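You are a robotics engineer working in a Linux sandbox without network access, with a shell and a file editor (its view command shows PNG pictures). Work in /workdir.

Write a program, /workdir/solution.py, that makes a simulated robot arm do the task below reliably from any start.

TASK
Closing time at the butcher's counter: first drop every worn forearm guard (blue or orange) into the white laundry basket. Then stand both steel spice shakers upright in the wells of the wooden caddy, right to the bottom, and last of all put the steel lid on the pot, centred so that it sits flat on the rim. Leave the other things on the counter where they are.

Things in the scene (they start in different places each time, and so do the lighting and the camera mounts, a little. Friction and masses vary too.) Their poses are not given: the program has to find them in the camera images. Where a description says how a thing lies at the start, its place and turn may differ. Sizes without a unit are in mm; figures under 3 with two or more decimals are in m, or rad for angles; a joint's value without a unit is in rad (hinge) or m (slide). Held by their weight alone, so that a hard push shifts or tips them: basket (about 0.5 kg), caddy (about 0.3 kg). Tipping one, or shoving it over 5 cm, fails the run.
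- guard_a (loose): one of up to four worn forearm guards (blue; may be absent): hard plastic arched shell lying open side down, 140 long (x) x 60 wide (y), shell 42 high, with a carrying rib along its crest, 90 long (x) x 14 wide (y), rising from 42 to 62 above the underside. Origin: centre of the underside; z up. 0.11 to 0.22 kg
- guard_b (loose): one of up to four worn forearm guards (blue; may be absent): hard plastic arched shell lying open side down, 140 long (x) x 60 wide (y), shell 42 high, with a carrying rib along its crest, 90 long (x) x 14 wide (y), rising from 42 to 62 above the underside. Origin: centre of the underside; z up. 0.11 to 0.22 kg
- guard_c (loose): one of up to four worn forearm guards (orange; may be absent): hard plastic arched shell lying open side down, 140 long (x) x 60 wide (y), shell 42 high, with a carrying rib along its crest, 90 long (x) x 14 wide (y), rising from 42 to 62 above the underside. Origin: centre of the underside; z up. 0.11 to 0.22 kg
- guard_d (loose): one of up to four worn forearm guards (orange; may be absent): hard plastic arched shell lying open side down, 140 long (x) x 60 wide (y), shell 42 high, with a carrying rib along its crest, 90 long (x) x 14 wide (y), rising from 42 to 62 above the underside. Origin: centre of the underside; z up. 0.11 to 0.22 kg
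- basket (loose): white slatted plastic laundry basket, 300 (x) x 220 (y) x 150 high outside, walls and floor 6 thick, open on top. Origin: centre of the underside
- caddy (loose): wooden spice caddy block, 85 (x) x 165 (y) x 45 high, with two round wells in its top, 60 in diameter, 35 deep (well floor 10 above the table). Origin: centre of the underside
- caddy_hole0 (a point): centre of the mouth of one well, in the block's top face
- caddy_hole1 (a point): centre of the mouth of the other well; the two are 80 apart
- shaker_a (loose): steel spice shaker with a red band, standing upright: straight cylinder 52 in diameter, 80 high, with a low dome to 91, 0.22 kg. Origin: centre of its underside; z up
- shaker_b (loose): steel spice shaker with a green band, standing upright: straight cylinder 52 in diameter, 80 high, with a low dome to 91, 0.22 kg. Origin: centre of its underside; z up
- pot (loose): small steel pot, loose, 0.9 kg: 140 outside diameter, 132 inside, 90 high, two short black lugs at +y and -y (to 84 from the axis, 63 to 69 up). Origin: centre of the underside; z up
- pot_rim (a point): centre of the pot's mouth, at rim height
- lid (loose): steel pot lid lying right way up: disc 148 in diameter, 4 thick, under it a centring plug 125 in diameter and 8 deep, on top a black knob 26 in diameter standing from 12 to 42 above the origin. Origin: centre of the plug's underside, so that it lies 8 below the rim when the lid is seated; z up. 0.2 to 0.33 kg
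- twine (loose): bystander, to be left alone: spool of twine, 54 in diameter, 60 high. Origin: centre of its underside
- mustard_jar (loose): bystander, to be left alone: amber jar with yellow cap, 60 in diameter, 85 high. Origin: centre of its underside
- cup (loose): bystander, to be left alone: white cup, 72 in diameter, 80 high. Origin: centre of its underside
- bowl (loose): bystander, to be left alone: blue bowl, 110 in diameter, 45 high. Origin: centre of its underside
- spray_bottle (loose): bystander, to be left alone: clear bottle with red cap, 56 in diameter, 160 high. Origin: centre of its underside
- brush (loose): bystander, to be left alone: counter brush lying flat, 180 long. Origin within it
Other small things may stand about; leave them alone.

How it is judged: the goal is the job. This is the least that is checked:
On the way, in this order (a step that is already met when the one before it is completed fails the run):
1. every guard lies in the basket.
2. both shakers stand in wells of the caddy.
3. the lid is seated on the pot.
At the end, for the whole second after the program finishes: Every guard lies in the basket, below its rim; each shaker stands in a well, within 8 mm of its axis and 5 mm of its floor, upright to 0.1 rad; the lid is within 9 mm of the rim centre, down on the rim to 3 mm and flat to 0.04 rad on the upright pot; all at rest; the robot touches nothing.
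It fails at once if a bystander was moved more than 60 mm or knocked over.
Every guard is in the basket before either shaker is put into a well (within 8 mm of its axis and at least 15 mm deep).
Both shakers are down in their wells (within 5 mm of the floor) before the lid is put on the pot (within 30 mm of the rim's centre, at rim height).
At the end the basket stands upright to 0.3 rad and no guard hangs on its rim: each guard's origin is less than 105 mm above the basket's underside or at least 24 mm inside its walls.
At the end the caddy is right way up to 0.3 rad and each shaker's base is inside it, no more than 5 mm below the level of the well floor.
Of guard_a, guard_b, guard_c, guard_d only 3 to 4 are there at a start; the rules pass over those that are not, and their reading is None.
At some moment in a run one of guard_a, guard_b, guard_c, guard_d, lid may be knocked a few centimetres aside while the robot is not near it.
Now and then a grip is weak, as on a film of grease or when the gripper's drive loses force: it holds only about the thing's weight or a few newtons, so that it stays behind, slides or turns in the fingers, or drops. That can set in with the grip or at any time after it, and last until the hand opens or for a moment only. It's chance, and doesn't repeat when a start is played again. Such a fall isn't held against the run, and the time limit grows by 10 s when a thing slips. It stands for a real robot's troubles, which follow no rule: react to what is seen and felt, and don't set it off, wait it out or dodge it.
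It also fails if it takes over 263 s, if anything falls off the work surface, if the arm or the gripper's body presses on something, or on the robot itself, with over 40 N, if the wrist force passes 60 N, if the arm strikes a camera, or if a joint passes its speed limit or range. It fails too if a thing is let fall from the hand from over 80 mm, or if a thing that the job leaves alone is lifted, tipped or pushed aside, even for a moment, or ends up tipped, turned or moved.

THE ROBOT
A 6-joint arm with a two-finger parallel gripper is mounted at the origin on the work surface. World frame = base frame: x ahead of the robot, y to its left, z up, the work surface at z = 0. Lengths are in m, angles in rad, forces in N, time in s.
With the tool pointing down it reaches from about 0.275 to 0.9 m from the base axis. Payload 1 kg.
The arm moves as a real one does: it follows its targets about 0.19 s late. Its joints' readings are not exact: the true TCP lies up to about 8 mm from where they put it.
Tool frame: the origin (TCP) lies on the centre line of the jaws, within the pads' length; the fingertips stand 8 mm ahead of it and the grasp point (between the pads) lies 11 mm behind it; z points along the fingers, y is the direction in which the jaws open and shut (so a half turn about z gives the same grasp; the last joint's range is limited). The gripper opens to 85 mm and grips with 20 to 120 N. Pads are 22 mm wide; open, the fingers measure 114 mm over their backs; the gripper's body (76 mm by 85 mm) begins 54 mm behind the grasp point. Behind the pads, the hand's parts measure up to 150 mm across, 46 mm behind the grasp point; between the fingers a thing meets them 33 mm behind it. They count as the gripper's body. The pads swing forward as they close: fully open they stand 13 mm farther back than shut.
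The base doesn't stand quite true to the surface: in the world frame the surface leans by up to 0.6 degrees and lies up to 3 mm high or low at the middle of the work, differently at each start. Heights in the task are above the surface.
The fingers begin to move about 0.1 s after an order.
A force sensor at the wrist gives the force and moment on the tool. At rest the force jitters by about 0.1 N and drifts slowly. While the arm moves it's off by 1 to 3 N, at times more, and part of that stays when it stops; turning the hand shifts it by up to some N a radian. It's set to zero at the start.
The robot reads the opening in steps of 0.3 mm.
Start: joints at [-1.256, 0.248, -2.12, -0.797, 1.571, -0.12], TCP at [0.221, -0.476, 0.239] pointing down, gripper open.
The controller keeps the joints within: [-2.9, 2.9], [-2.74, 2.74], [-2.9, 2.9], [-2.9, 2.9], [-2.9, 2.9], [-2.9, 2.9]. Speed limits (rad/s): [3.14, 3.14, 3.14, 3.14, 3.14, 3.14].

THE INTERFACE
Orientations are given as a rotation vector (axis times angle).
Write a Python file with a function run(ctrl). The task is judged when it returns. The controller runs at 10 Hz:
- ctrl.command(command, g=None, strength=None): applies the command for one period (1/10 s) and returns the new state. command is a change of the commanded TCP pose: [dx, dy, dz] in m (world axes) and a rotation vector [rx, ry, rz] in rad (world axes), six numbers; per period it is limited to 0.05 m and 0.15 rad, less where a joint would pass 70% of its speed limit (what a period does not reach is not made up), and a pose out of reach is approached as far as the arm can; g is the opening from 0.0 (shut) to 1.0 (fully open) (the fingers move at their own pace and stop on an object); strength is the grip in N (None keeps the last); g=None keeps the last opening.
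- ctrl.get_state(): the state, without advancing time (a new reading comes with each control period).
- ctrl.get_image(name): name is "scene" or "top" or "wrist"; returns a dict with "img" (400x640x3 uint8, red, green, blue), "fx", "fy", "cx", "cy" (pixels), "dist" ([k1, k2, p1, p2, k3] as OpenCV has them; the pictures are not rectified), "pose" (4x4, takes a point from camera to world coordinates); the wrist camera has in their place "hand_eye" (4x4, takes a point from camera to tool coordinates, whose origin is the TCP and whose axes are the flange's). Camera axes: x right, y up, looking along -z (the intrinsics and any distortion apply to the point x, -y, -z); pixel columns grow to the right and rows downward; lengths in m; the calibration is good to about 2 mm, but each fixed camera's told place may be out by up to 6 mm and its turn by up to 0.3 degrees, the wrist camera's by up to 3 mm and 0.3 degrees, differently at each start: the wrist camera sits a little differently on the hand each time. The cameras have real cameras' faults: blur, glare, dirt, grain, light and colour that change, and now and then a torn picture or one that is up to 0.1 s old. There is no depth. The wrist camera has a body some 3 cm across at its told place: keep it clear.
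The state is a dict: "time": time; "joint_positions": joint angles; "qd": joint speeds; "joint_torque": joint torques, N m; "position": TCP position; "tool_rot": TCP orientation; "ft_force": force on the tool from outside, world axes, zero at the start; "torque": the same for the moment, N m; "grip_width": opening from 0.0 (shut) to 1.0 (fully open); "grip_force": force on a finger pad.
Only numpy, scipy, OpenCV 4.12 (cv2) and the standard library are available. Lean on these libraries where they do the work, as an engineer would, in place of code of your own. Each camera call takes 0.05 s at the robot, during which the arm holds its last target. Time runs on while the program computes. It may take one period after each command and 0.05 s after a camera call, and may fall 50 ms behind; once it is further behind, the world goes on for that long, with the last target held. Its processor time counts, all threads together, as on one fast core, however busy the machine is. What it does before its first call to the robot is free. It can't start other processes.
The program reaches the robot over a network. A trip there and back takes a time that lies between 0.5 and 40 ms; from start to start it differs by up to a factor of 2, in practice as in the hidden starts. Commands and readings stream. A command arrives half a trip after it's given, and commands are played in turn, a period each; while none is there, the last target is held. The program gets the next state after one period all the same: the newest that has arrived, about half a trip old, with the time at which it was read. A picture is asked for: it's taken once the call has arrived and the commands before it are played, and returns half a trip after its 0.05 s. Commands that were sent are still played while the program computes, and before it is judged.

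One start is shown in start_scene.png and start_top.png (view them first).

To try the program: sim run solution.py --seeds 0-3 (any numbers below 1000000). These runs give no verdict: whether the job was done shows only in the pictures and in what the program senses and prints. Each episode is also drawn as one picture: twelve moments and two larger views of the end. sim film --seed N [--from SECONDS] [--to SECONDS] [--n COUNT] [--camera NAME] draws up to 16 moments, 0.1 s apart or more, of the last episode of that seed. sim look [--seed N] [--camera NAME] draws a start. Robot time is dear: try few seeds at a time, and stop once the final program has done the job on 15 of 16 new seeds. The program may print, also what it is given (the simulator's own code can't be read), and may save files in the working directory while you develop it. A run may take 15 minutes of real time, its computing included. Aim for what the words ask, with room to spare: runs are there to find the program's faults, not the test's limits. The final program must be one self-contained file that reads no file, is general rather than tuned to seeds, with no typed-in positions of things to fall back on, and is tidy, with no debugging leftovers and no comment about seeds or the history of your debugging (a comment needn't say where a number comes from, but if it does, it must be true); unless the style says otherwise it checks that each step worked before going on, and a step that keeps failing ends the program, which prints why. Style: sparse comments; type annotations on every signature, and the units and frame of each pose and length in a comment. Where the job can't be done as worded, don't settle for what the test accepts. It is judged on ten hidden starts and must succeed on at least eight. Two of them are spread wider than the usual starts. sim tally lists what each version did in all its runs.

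```bash
cd /workdir; ls -la; sim --help; nproc; python3 -V
```

View /workdir/start_scene.png

View /workdir/start_top.png

```text
total 740
drwxr-xr-x  3 agent agent   4096 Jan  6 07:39 .
drwxr-xr-x 23 root  root    4096 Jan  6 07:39 ..
drwxr-xr-x  2 agent agent   4096 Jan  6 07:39 pics
-rw-r--r--  1 agent agent 327214 Jan  1  1970 start_scene.png
-rw-r--r--  1 agent agent 415127 Jan  1  1970 start_top.png
usage: sim [-h] {run,look,film,tally} ...

positional arguments:
  {run,look,film,tally}

options:
  -h, --help            show this help message and exit
4
Python 3.13.15
```

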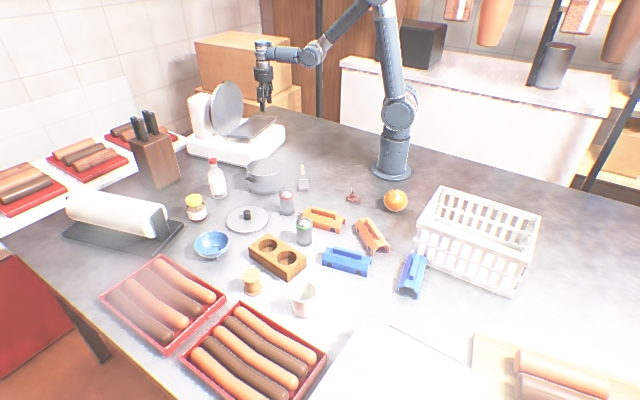

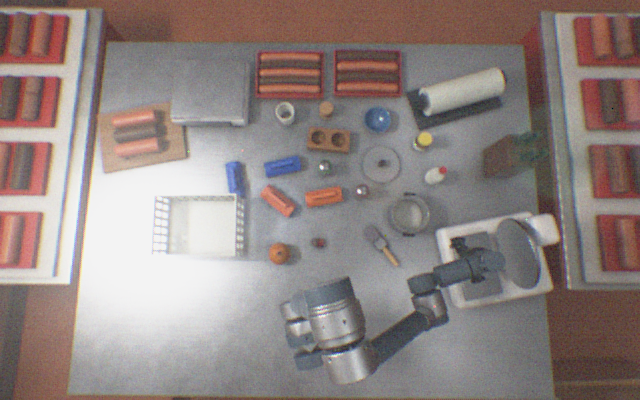

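```bash
cd /workdir; for c in run look film tally; do sim $c --help; done; ls pics; sim tally; python3 -c "import cv2,scipy,numpy;print(cv2.__version__,scipy.__version__,numpy.__version__)"; pip list 2>/dev/null
```

```bash
cd /workdir; time sim look --seed 1; time sim look --seed 1 --camera wrist; ls pics
```

```text
usage: sim run [-h] [--seeds SEEDS] [--film] program

positional arguments:
  program

options:
  -h, --help     show this help message and exit
  --seeds SEEDS
  --film
usage: sim look [-h] [--seed SEED] [--camera CAMERA]

options:
  -h, --help       show this help message and exit
  --seed SEED
  --camera CAMERA
usage: sim film [-h] [--seed SEED] [--from START] [--to STOP] [--n N]
                [--camera CAMERA]

options:
  -h, --help       show this help message and exit
  --seed SEED
  --from START
  --to STOP
  --n N
  --camera CAMERA
usage: sim tally [-h] [program]

positional arguments:
  program

options:
  -h, --help  show this help message and exit
no runs yet
4.12.0 1.16.1 2.3.5
```

```text
picture: /workdir/pics/look_1.png
picture: /workdir/pics/look_2.png
look_1.png
look_2.png

real	0m5.015s
user	0m0.044s
sys	0m0.000s

real	0m1.352s
user	0m0.033s
sys	0m0.012s
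```

View /workdir/pics/look_1.png

View /workdir/pics/look_2.png

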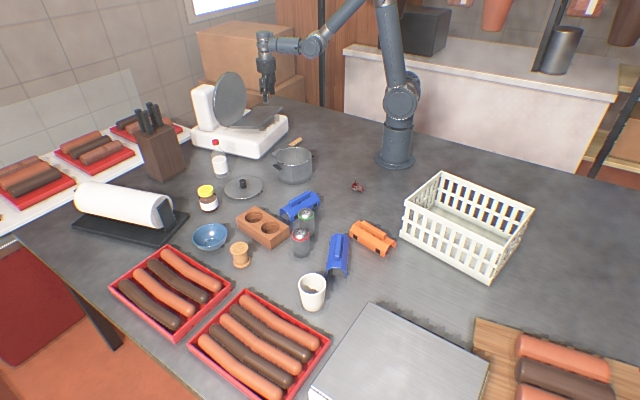

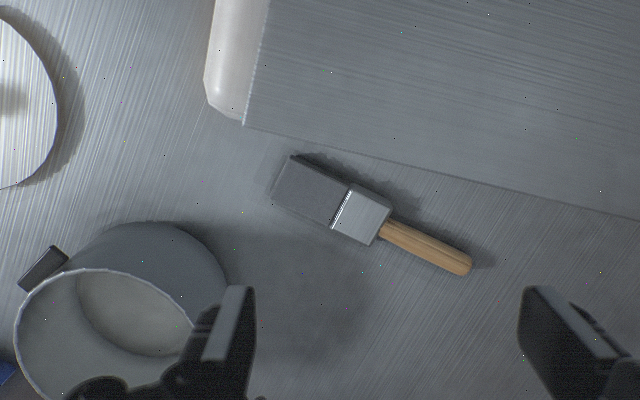

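```bash
cd /workdir; mkdir -p looks; for s in $(seq 0 23); do for c in top scene; do p=$(sim look --seed $s --camera $c | awk '{print $2}'); mv $p looks/${c}_$s.png; done; done
cat > mont.py <<'E'
import cv2,sys,numpy as np
out=sys.argv[1]; n=int(sys.argv[2]); ims=[cv2.imread(f) for f in sys.argv[3:]]
for i,f in zip(ims,sys.argv[3:]): cv2.putText(i,f.split('/')[-1],(5,15),0,.5,(0,255,0),1)
while len(ims)%n: ims.append(ims[0]*0)
cv2.imwrite(out,np.vstack([np.hstack(ims[i:i+n]) for i in range(0,len(ims),n)]))
E
python3 mont.py m1.png 3 looks/top_{0..11}.png; python3 mont.py m2.png 3 looks/top_{12..23}.png; python3 mont.py m3.png 3 looks/scene_{0..11}.png
```

View /workdir/m1.png

View /workdir/m2.png

View /workdir/m3.png

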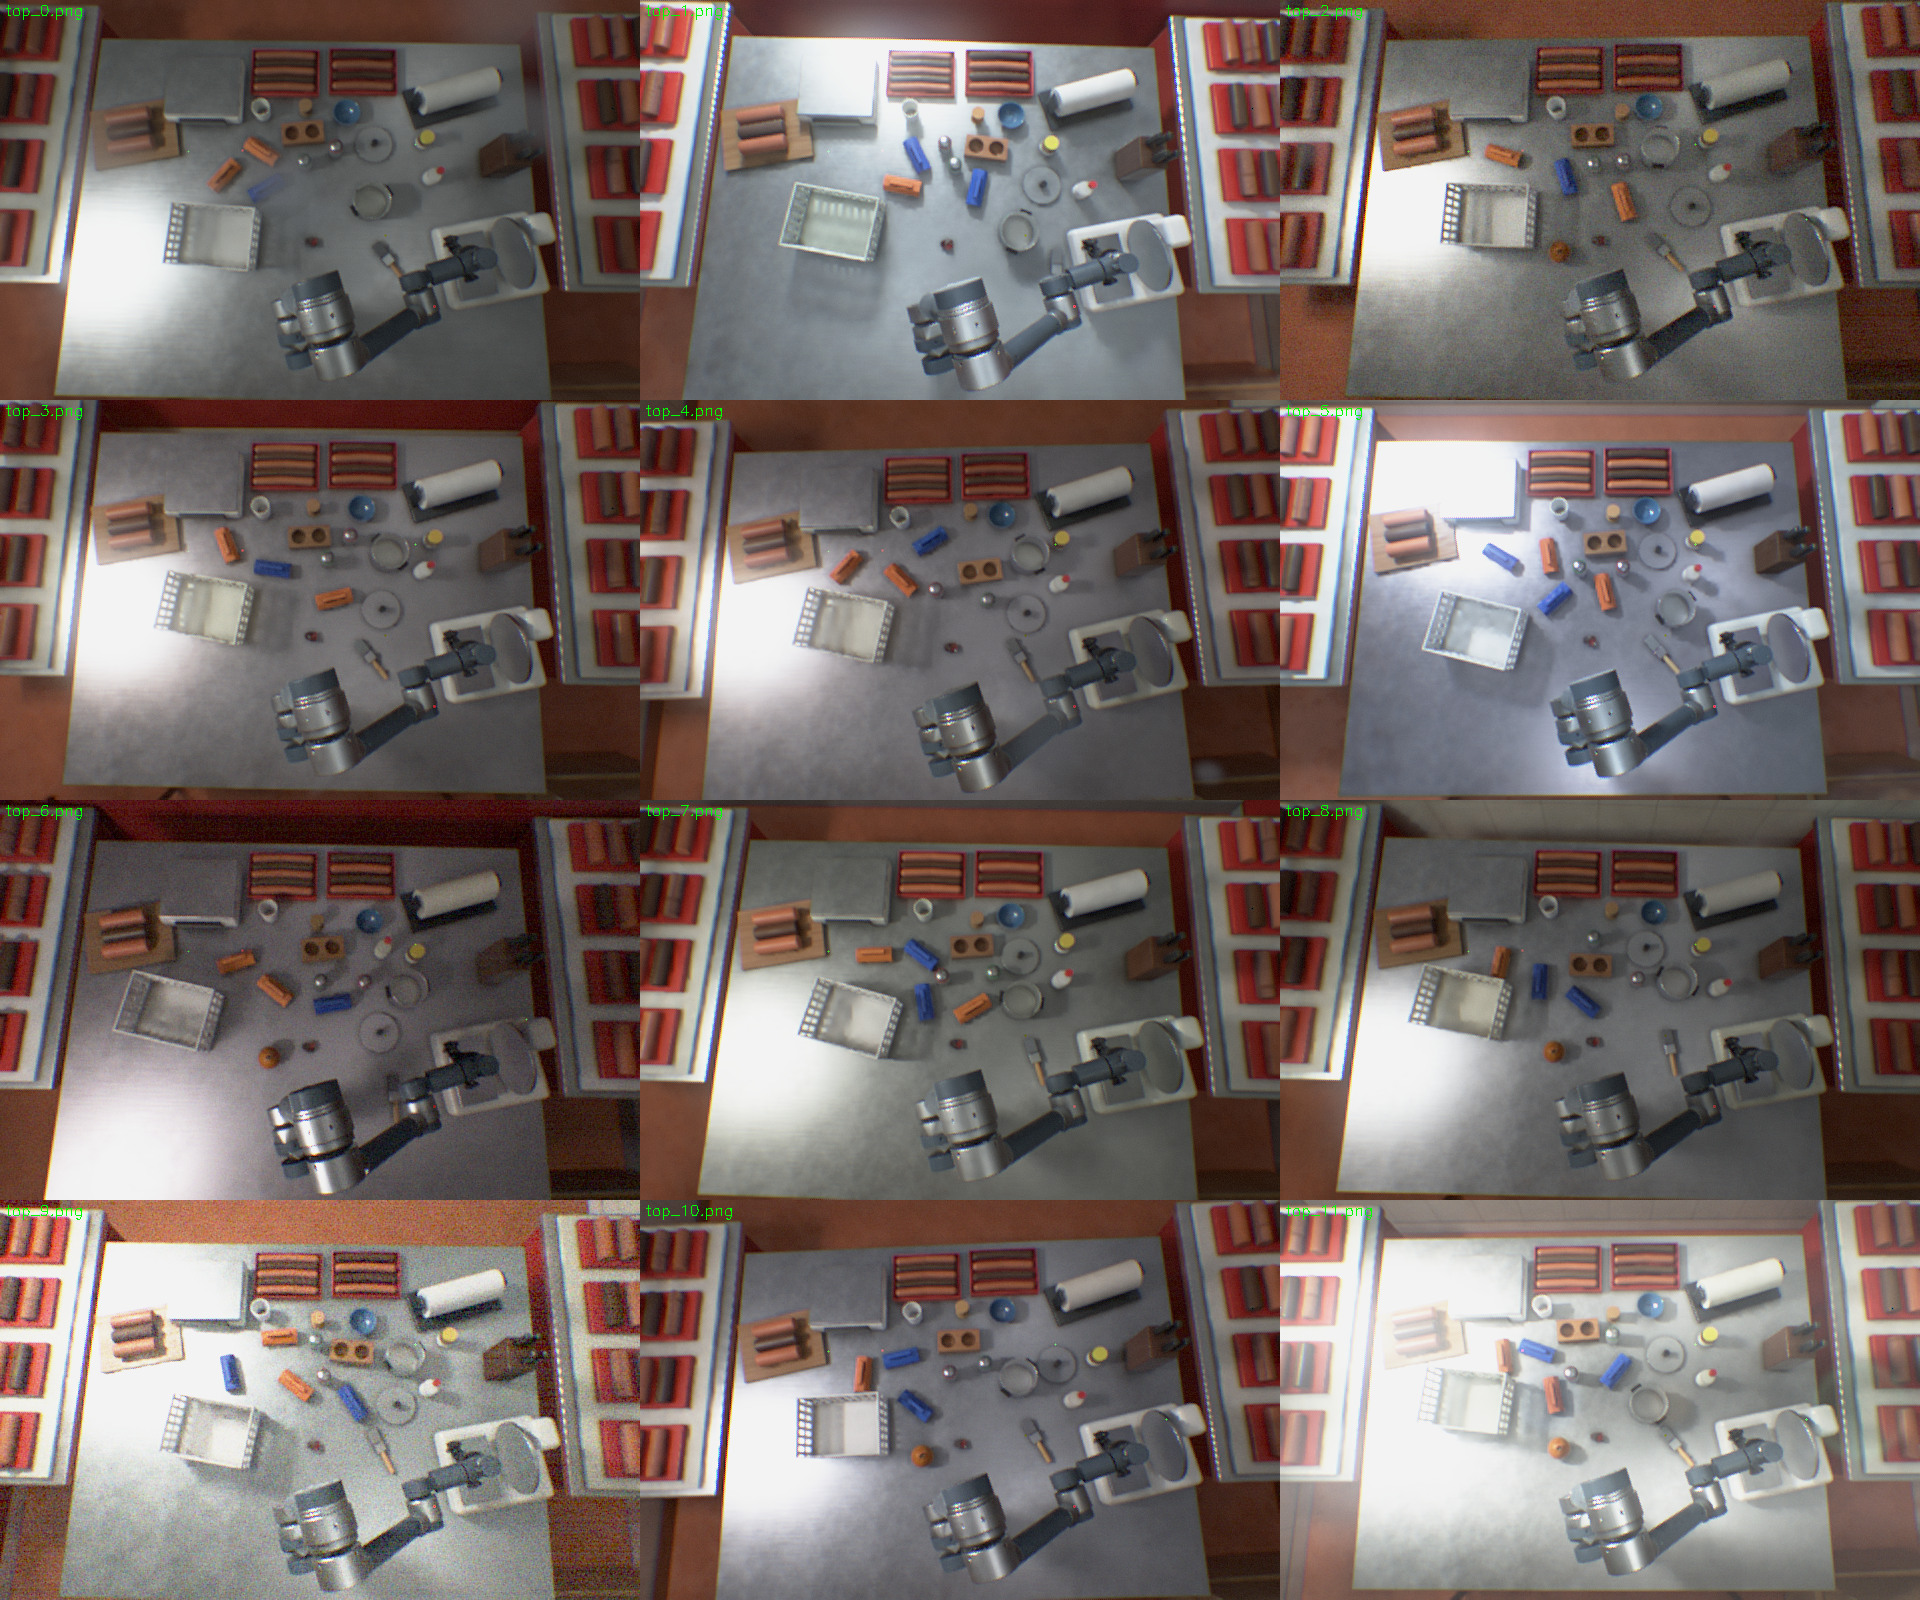

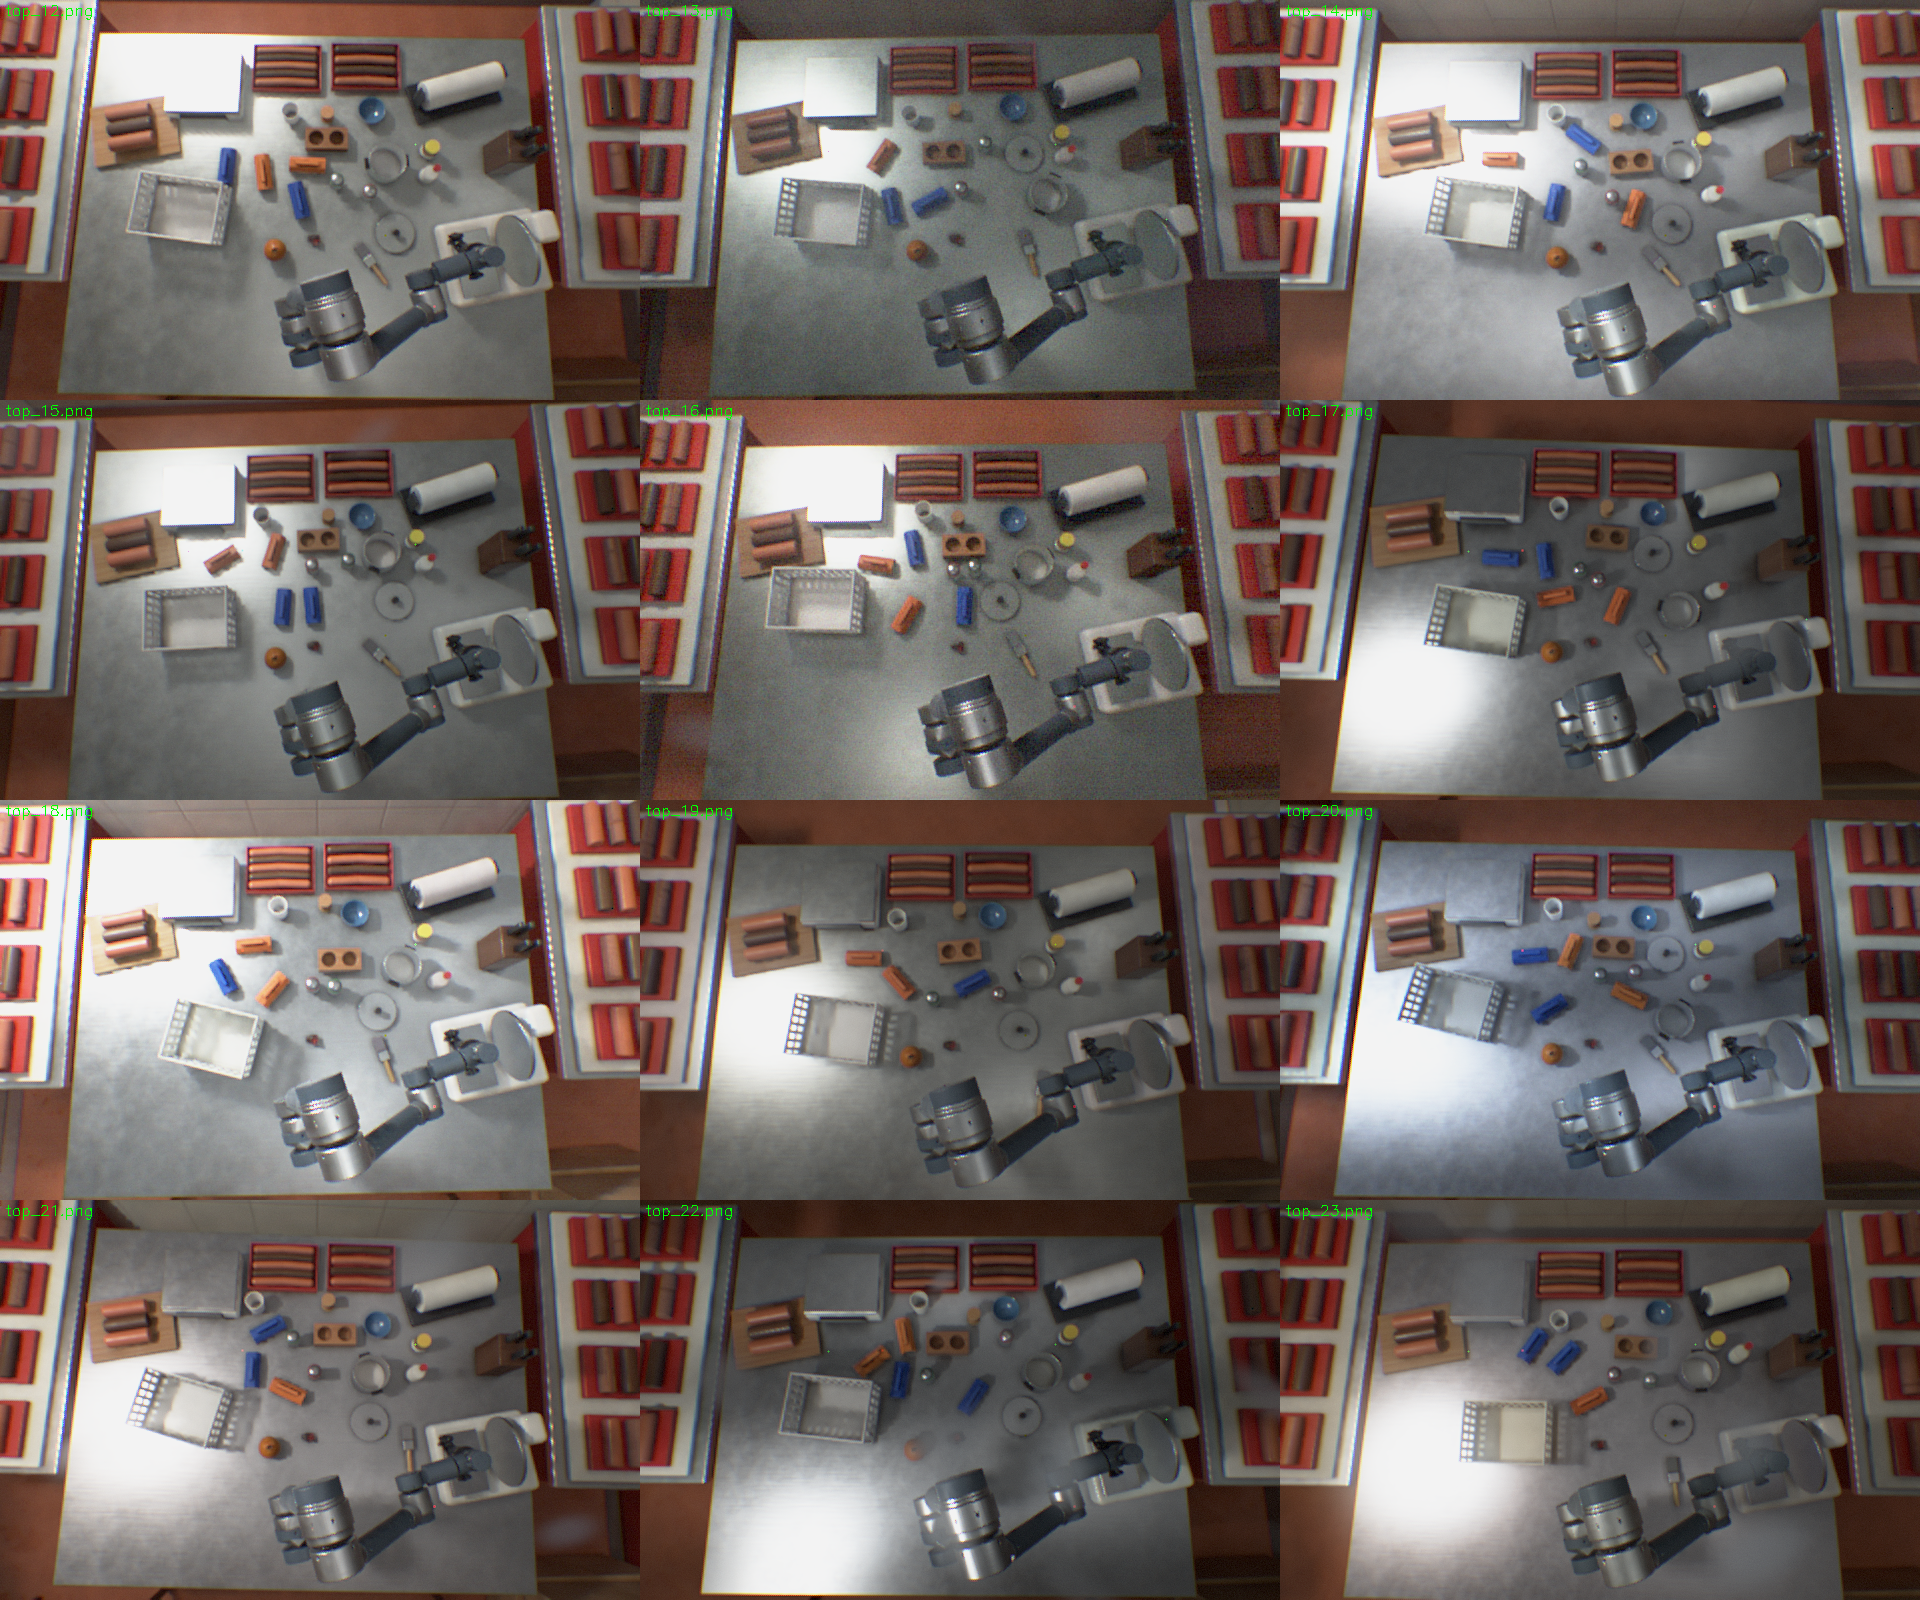

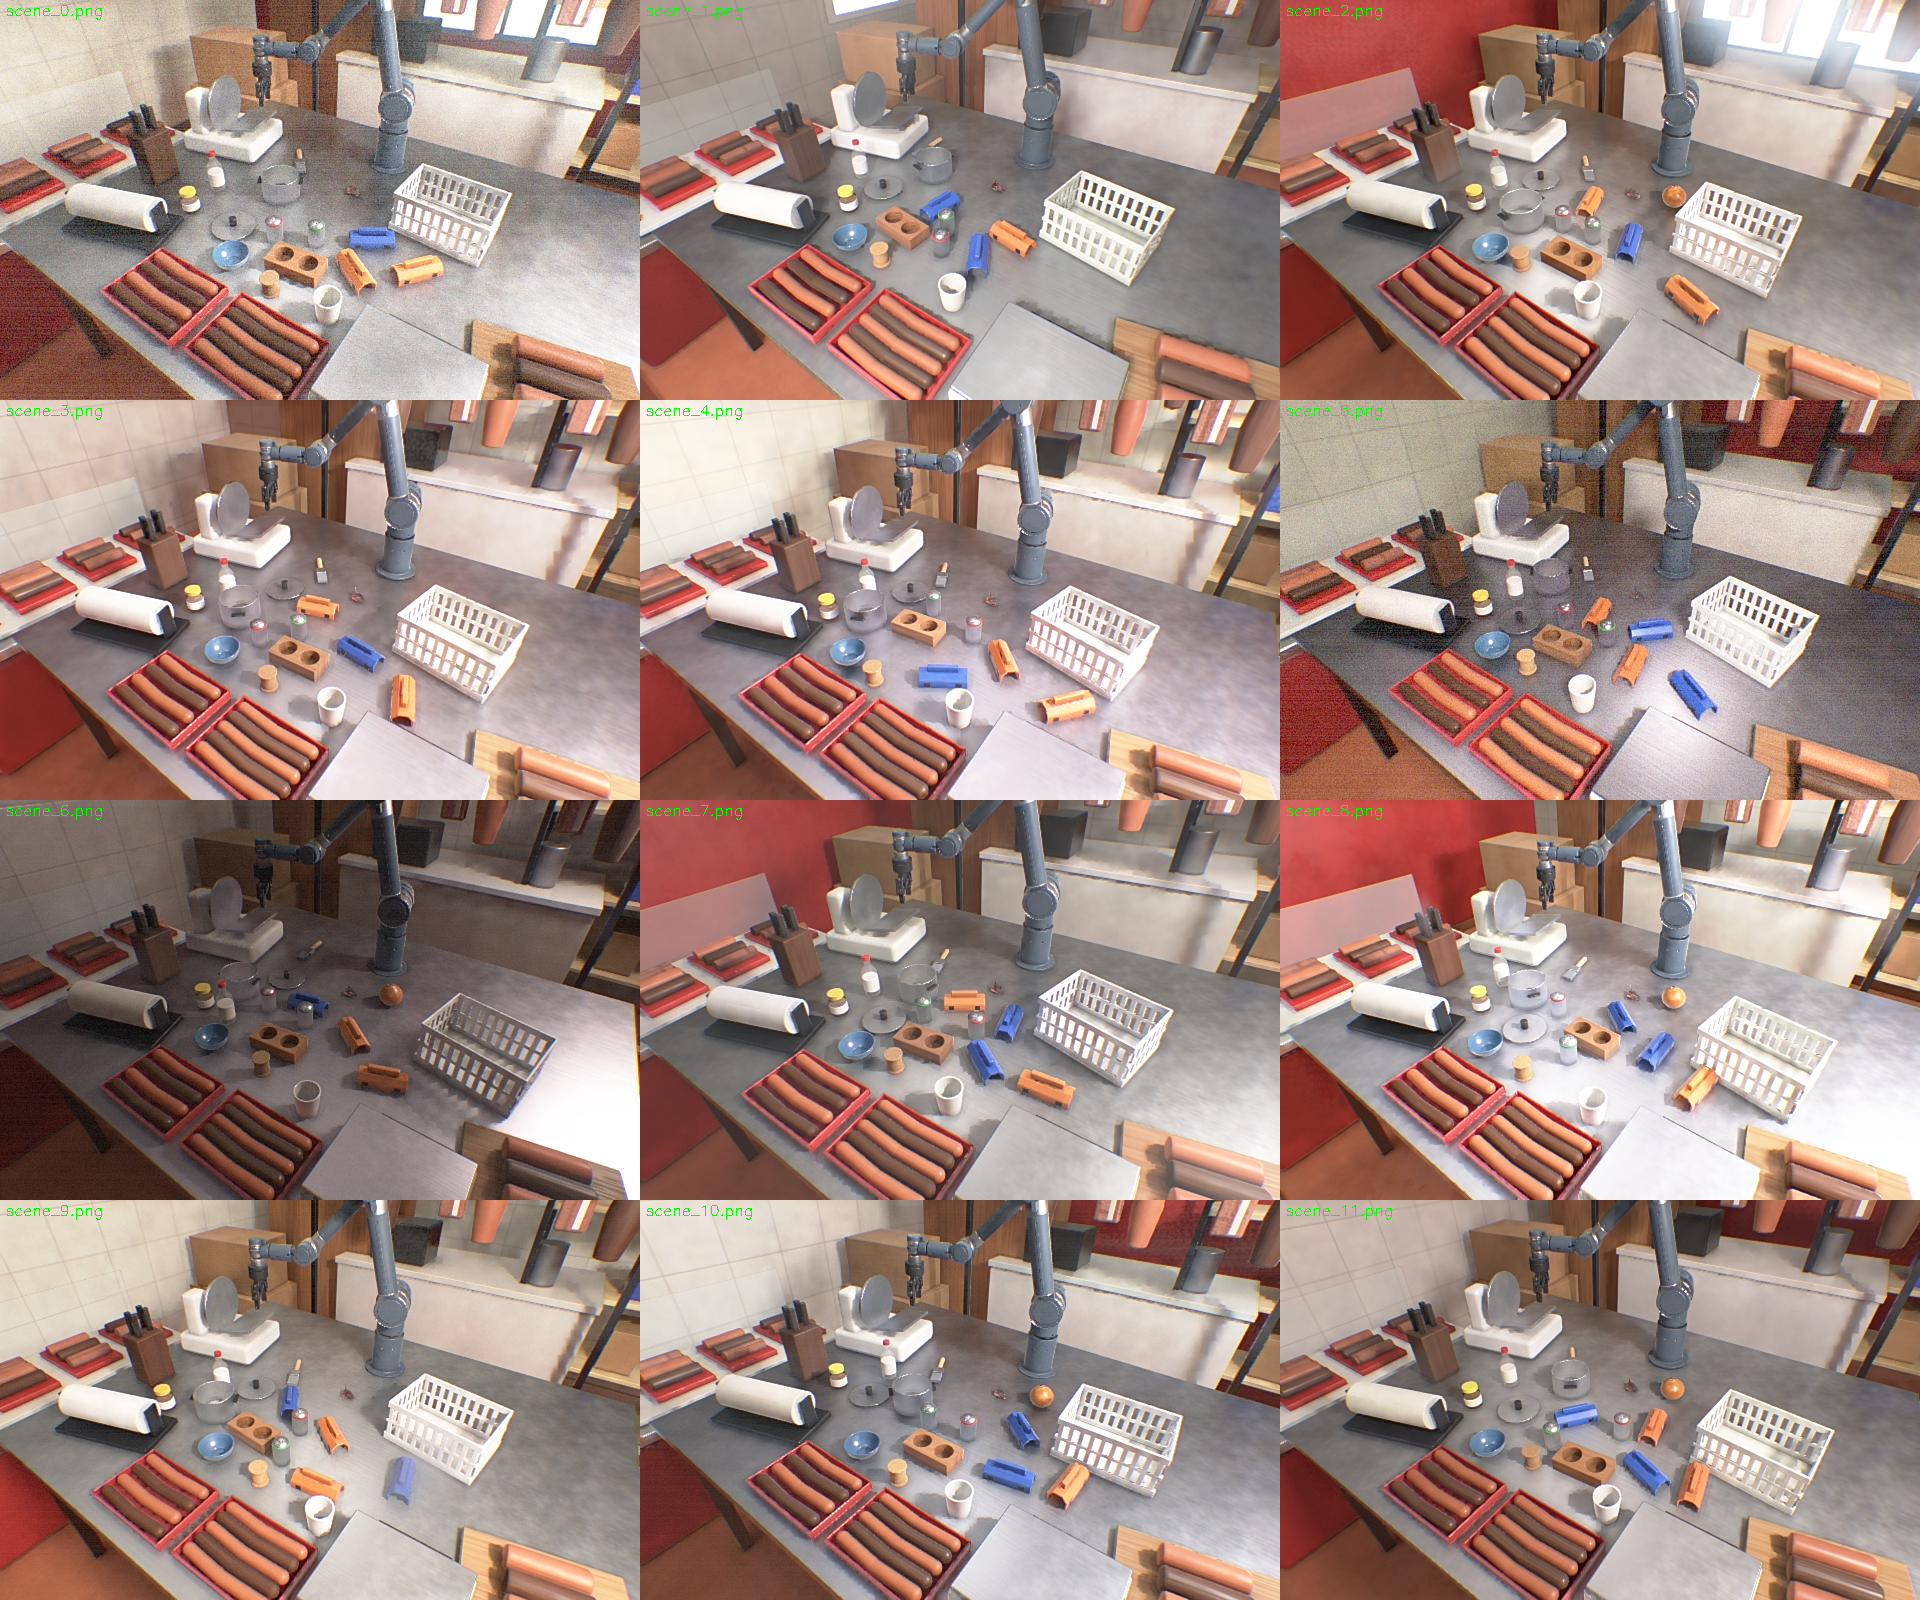

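```bash
cd /workdir; mkdir -p data; cat > probe.py <<'E'
import numpy as np, pickle, time
from scipy.spatial.transform import Rotation as R
def run(ctrl):
    np.set_printoptions(precision=4,suppress=True,linewidth=150)
    s=ctrl.get_state(); print(s); print(dir(ctrl))
    log=[];ims=[]
    for n in ['scene','top','wrist']:
        d=ctrl.get_image(n); print(n,{k:v for k,v in d.items() if k!='img'}); ims.append((n,d,ctrl.get_state()))
    p=np.array(s['position']); r=R.from_rotvec(s['tool_rot']); print(r.as_matrix())
    r0=r
    def go(t,yaw,g=None):
        nonlocal p,r
        rt=R.from_rotvec([0,0,yaw])*r0
        dp=np.array(t)-p; dr=(rt*r.inv()).as_rotvec()
        n=int(max(np.linalg.norm(dp)/.025,np.linalg.norm(dr)/.08,4))+1
        u=np.linspace(0,1,n+1); u=u*u*(3-2*u)
        for k in np.diff(u):
            st=ctrl.command(np.r_[dp*k,dr*k],g); log.append((st,np.r_[dp*k,dr*k]))
        for i in range(8):
            st=ctrl.command(np.zeros(6),g); log.append((st,np.zeros(6)))
        p=np.array(t);r=rt
        print(st['time'],t,st['position'],st['joint_positions'],st['ft_force'],st['grip_width'])
        ims.append(('wrist',ctrl.get_image('wrist'),ctrl.get_state()))
    go([.25,-.45,.33],0)
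    go([.45,-.2,.33],0)
    go([.5,0.05,.33],.5,.5)
    go([.45,.3,.33],1.0,0.0)
    go([.55,0,.22],-.7,1)
    pickle.dump((log,ims),open('data/probe.pkl','wb'))
E
time sim run probe.py --seeds 0
```

```text
seed 0: ran (11.91 s)
  peaks (forces smoothed over 0.04 s; joint_speed as a share of its limit): {'wrist_N': 1.65, 'joint_speed': 0.25}
  printed:
    {'time': 0.0, 'joint_positions': array([-1.2561,  0.2532, -2.1268, -0.7909,  1.5708, -0.1202]), 'qd': array([-0.0015,  0.0144, -0.0216,  0.019 , -0.0024, -0.0003]), 'joint_torque': array([ -0.0205, -20.8549,  12.1876,  -3.4876,  -0.0095,   0.0197]), 'position': array([ 0.2197, -0.4716,  0.2324]), 'tool_rot': array([-2.6384,  1.6836,  0.0222]), 'ft_force': array([0., 0., 0.]), 'torque': array([-0.0001, -0.0011,  0.0007]), 'grip_force': 0.0, 'grip_width': 1.0011709601873535}
    ['MotionError', '__class__', '__delattr__', '__dict__', '__dir__', '__doc__', '__eq__', '__format__', '__ge__', '__getattribute__', '__getstate__', '__gt__', '__hash__', '__init__', '__init_subclass__', '__le__', '__lt__', '__module__', '__ne__', '__new__', '__reduce__', '__reduce_ex__', '__repr__', '__setattr__', '__sizeof__', '__str__', '__subclasshook__', '__weakref__', 'command', 'get_image', 'get_state']
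    scene {'fx': 361.84166666666664, 'fy': 361.3666666666667, 'cx': 319.43333333333334, 'cy': 198.23333333333332, 'dist': array([-0.0513,  0.063 , -0.0003,  0.0013, -0.0217]), 'pose': array([[-0.5431, -0.5004,  0.6742,  1.284 ],
           [ 0.8395, -0.3357,  0.4272,  0.4681],
           [ 0.0126,  0.7981,  0.6024,  0.8196],
           [ 0.    ,  0.    ,  0.    ,  1.    ]])}
    top {'fx': 366.73, 'fy': 366.79, 'cx': 320.78, 'cy': 191.74, 'dist': array([-0.0328,  0.0366, -0.0002,  0.    , -0.0126]), 'pose': array([[ 0.0109,  0.9846, -0.1746,  0.2202],
           [-0.9999,  0.01  , -0.0064, -0.0654],
           [-0.0045,  0.1746,  0.9846,  1.427 ],
           [ 0.    ,  0.    ,  0.    ,  1.    ]])}
    wrist {'fx': 460.33, 'fy': 460.23, 'cx': 321.54, 'cy': 196.64, 'dist': array([ 0.007 , -0.0472, -0.0008,  0.0008,  0.0321]), 'hand_eye': array([[-0.0002,  0.9503,  0.3115,  0.08  ],
           [ 1.    ,  0.0003, -0.0001, -0.021 ],
           [-0.0002,  0.3115, -0.9503, -0.1349],
           [ 0.    ,  0.    ,  0.    ,  1.    ]])}
    [[ 0.4212 -0.9069 -0.0057]
     [-0.9068 -0.4213  0.0175]
     [-0.0183 -0.0022 -0.9998]]
    1.45 [0.25, -0.45, 0.33] [ 0.2513 -0.4544  0.3365] [-1.187   0.0784 -1.9683 -0.4751  1.5708 -0.0509] [-0.0685 -0.0084 -0.3258] 1.0011709601873535
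    3.6083 [0.45, -0.2, 0.33] [ 0.4513 -0.2046  0.3368] [-0.5529  0.0214 -2.0285 -0.4789  1.5708  0.5833] [-0.2256  0.0769 -0.3432] 1.0011709601873535
    5.5583 [0.5, 0.05, 0.33] [0.5017 0.0453 0.337 ] [-0.0351  0.0403 -2.0088 -0.4793  1.5708  0.6011] [-2.5984 -0.2521 -0.1732] 0.5005854800936768
    7.5083 [0.45, 0.3, 0.33] [0.4515 0.2953 0.3369] [ 0.4624  0.1246 -1.9147 -0.4686  1.5708  0.5986] [-4.7809 -1.4416 -0.3257] 0.0
    10.5583 [0.55, 0, 0.22] [ 0.5514 -0.0045  0.2269] [-0.1226  0.3239 -2.0589 -0.8119  1.5708  1.7134] [ 2.8225 -1.6027 -0.0159] 1.0011709601873535
seed 0 drawn, picture: /workdir/pics/film_1_0.png
1 run

real	0m21.035s
user	0m0.040s
sys	0m0.008s
```

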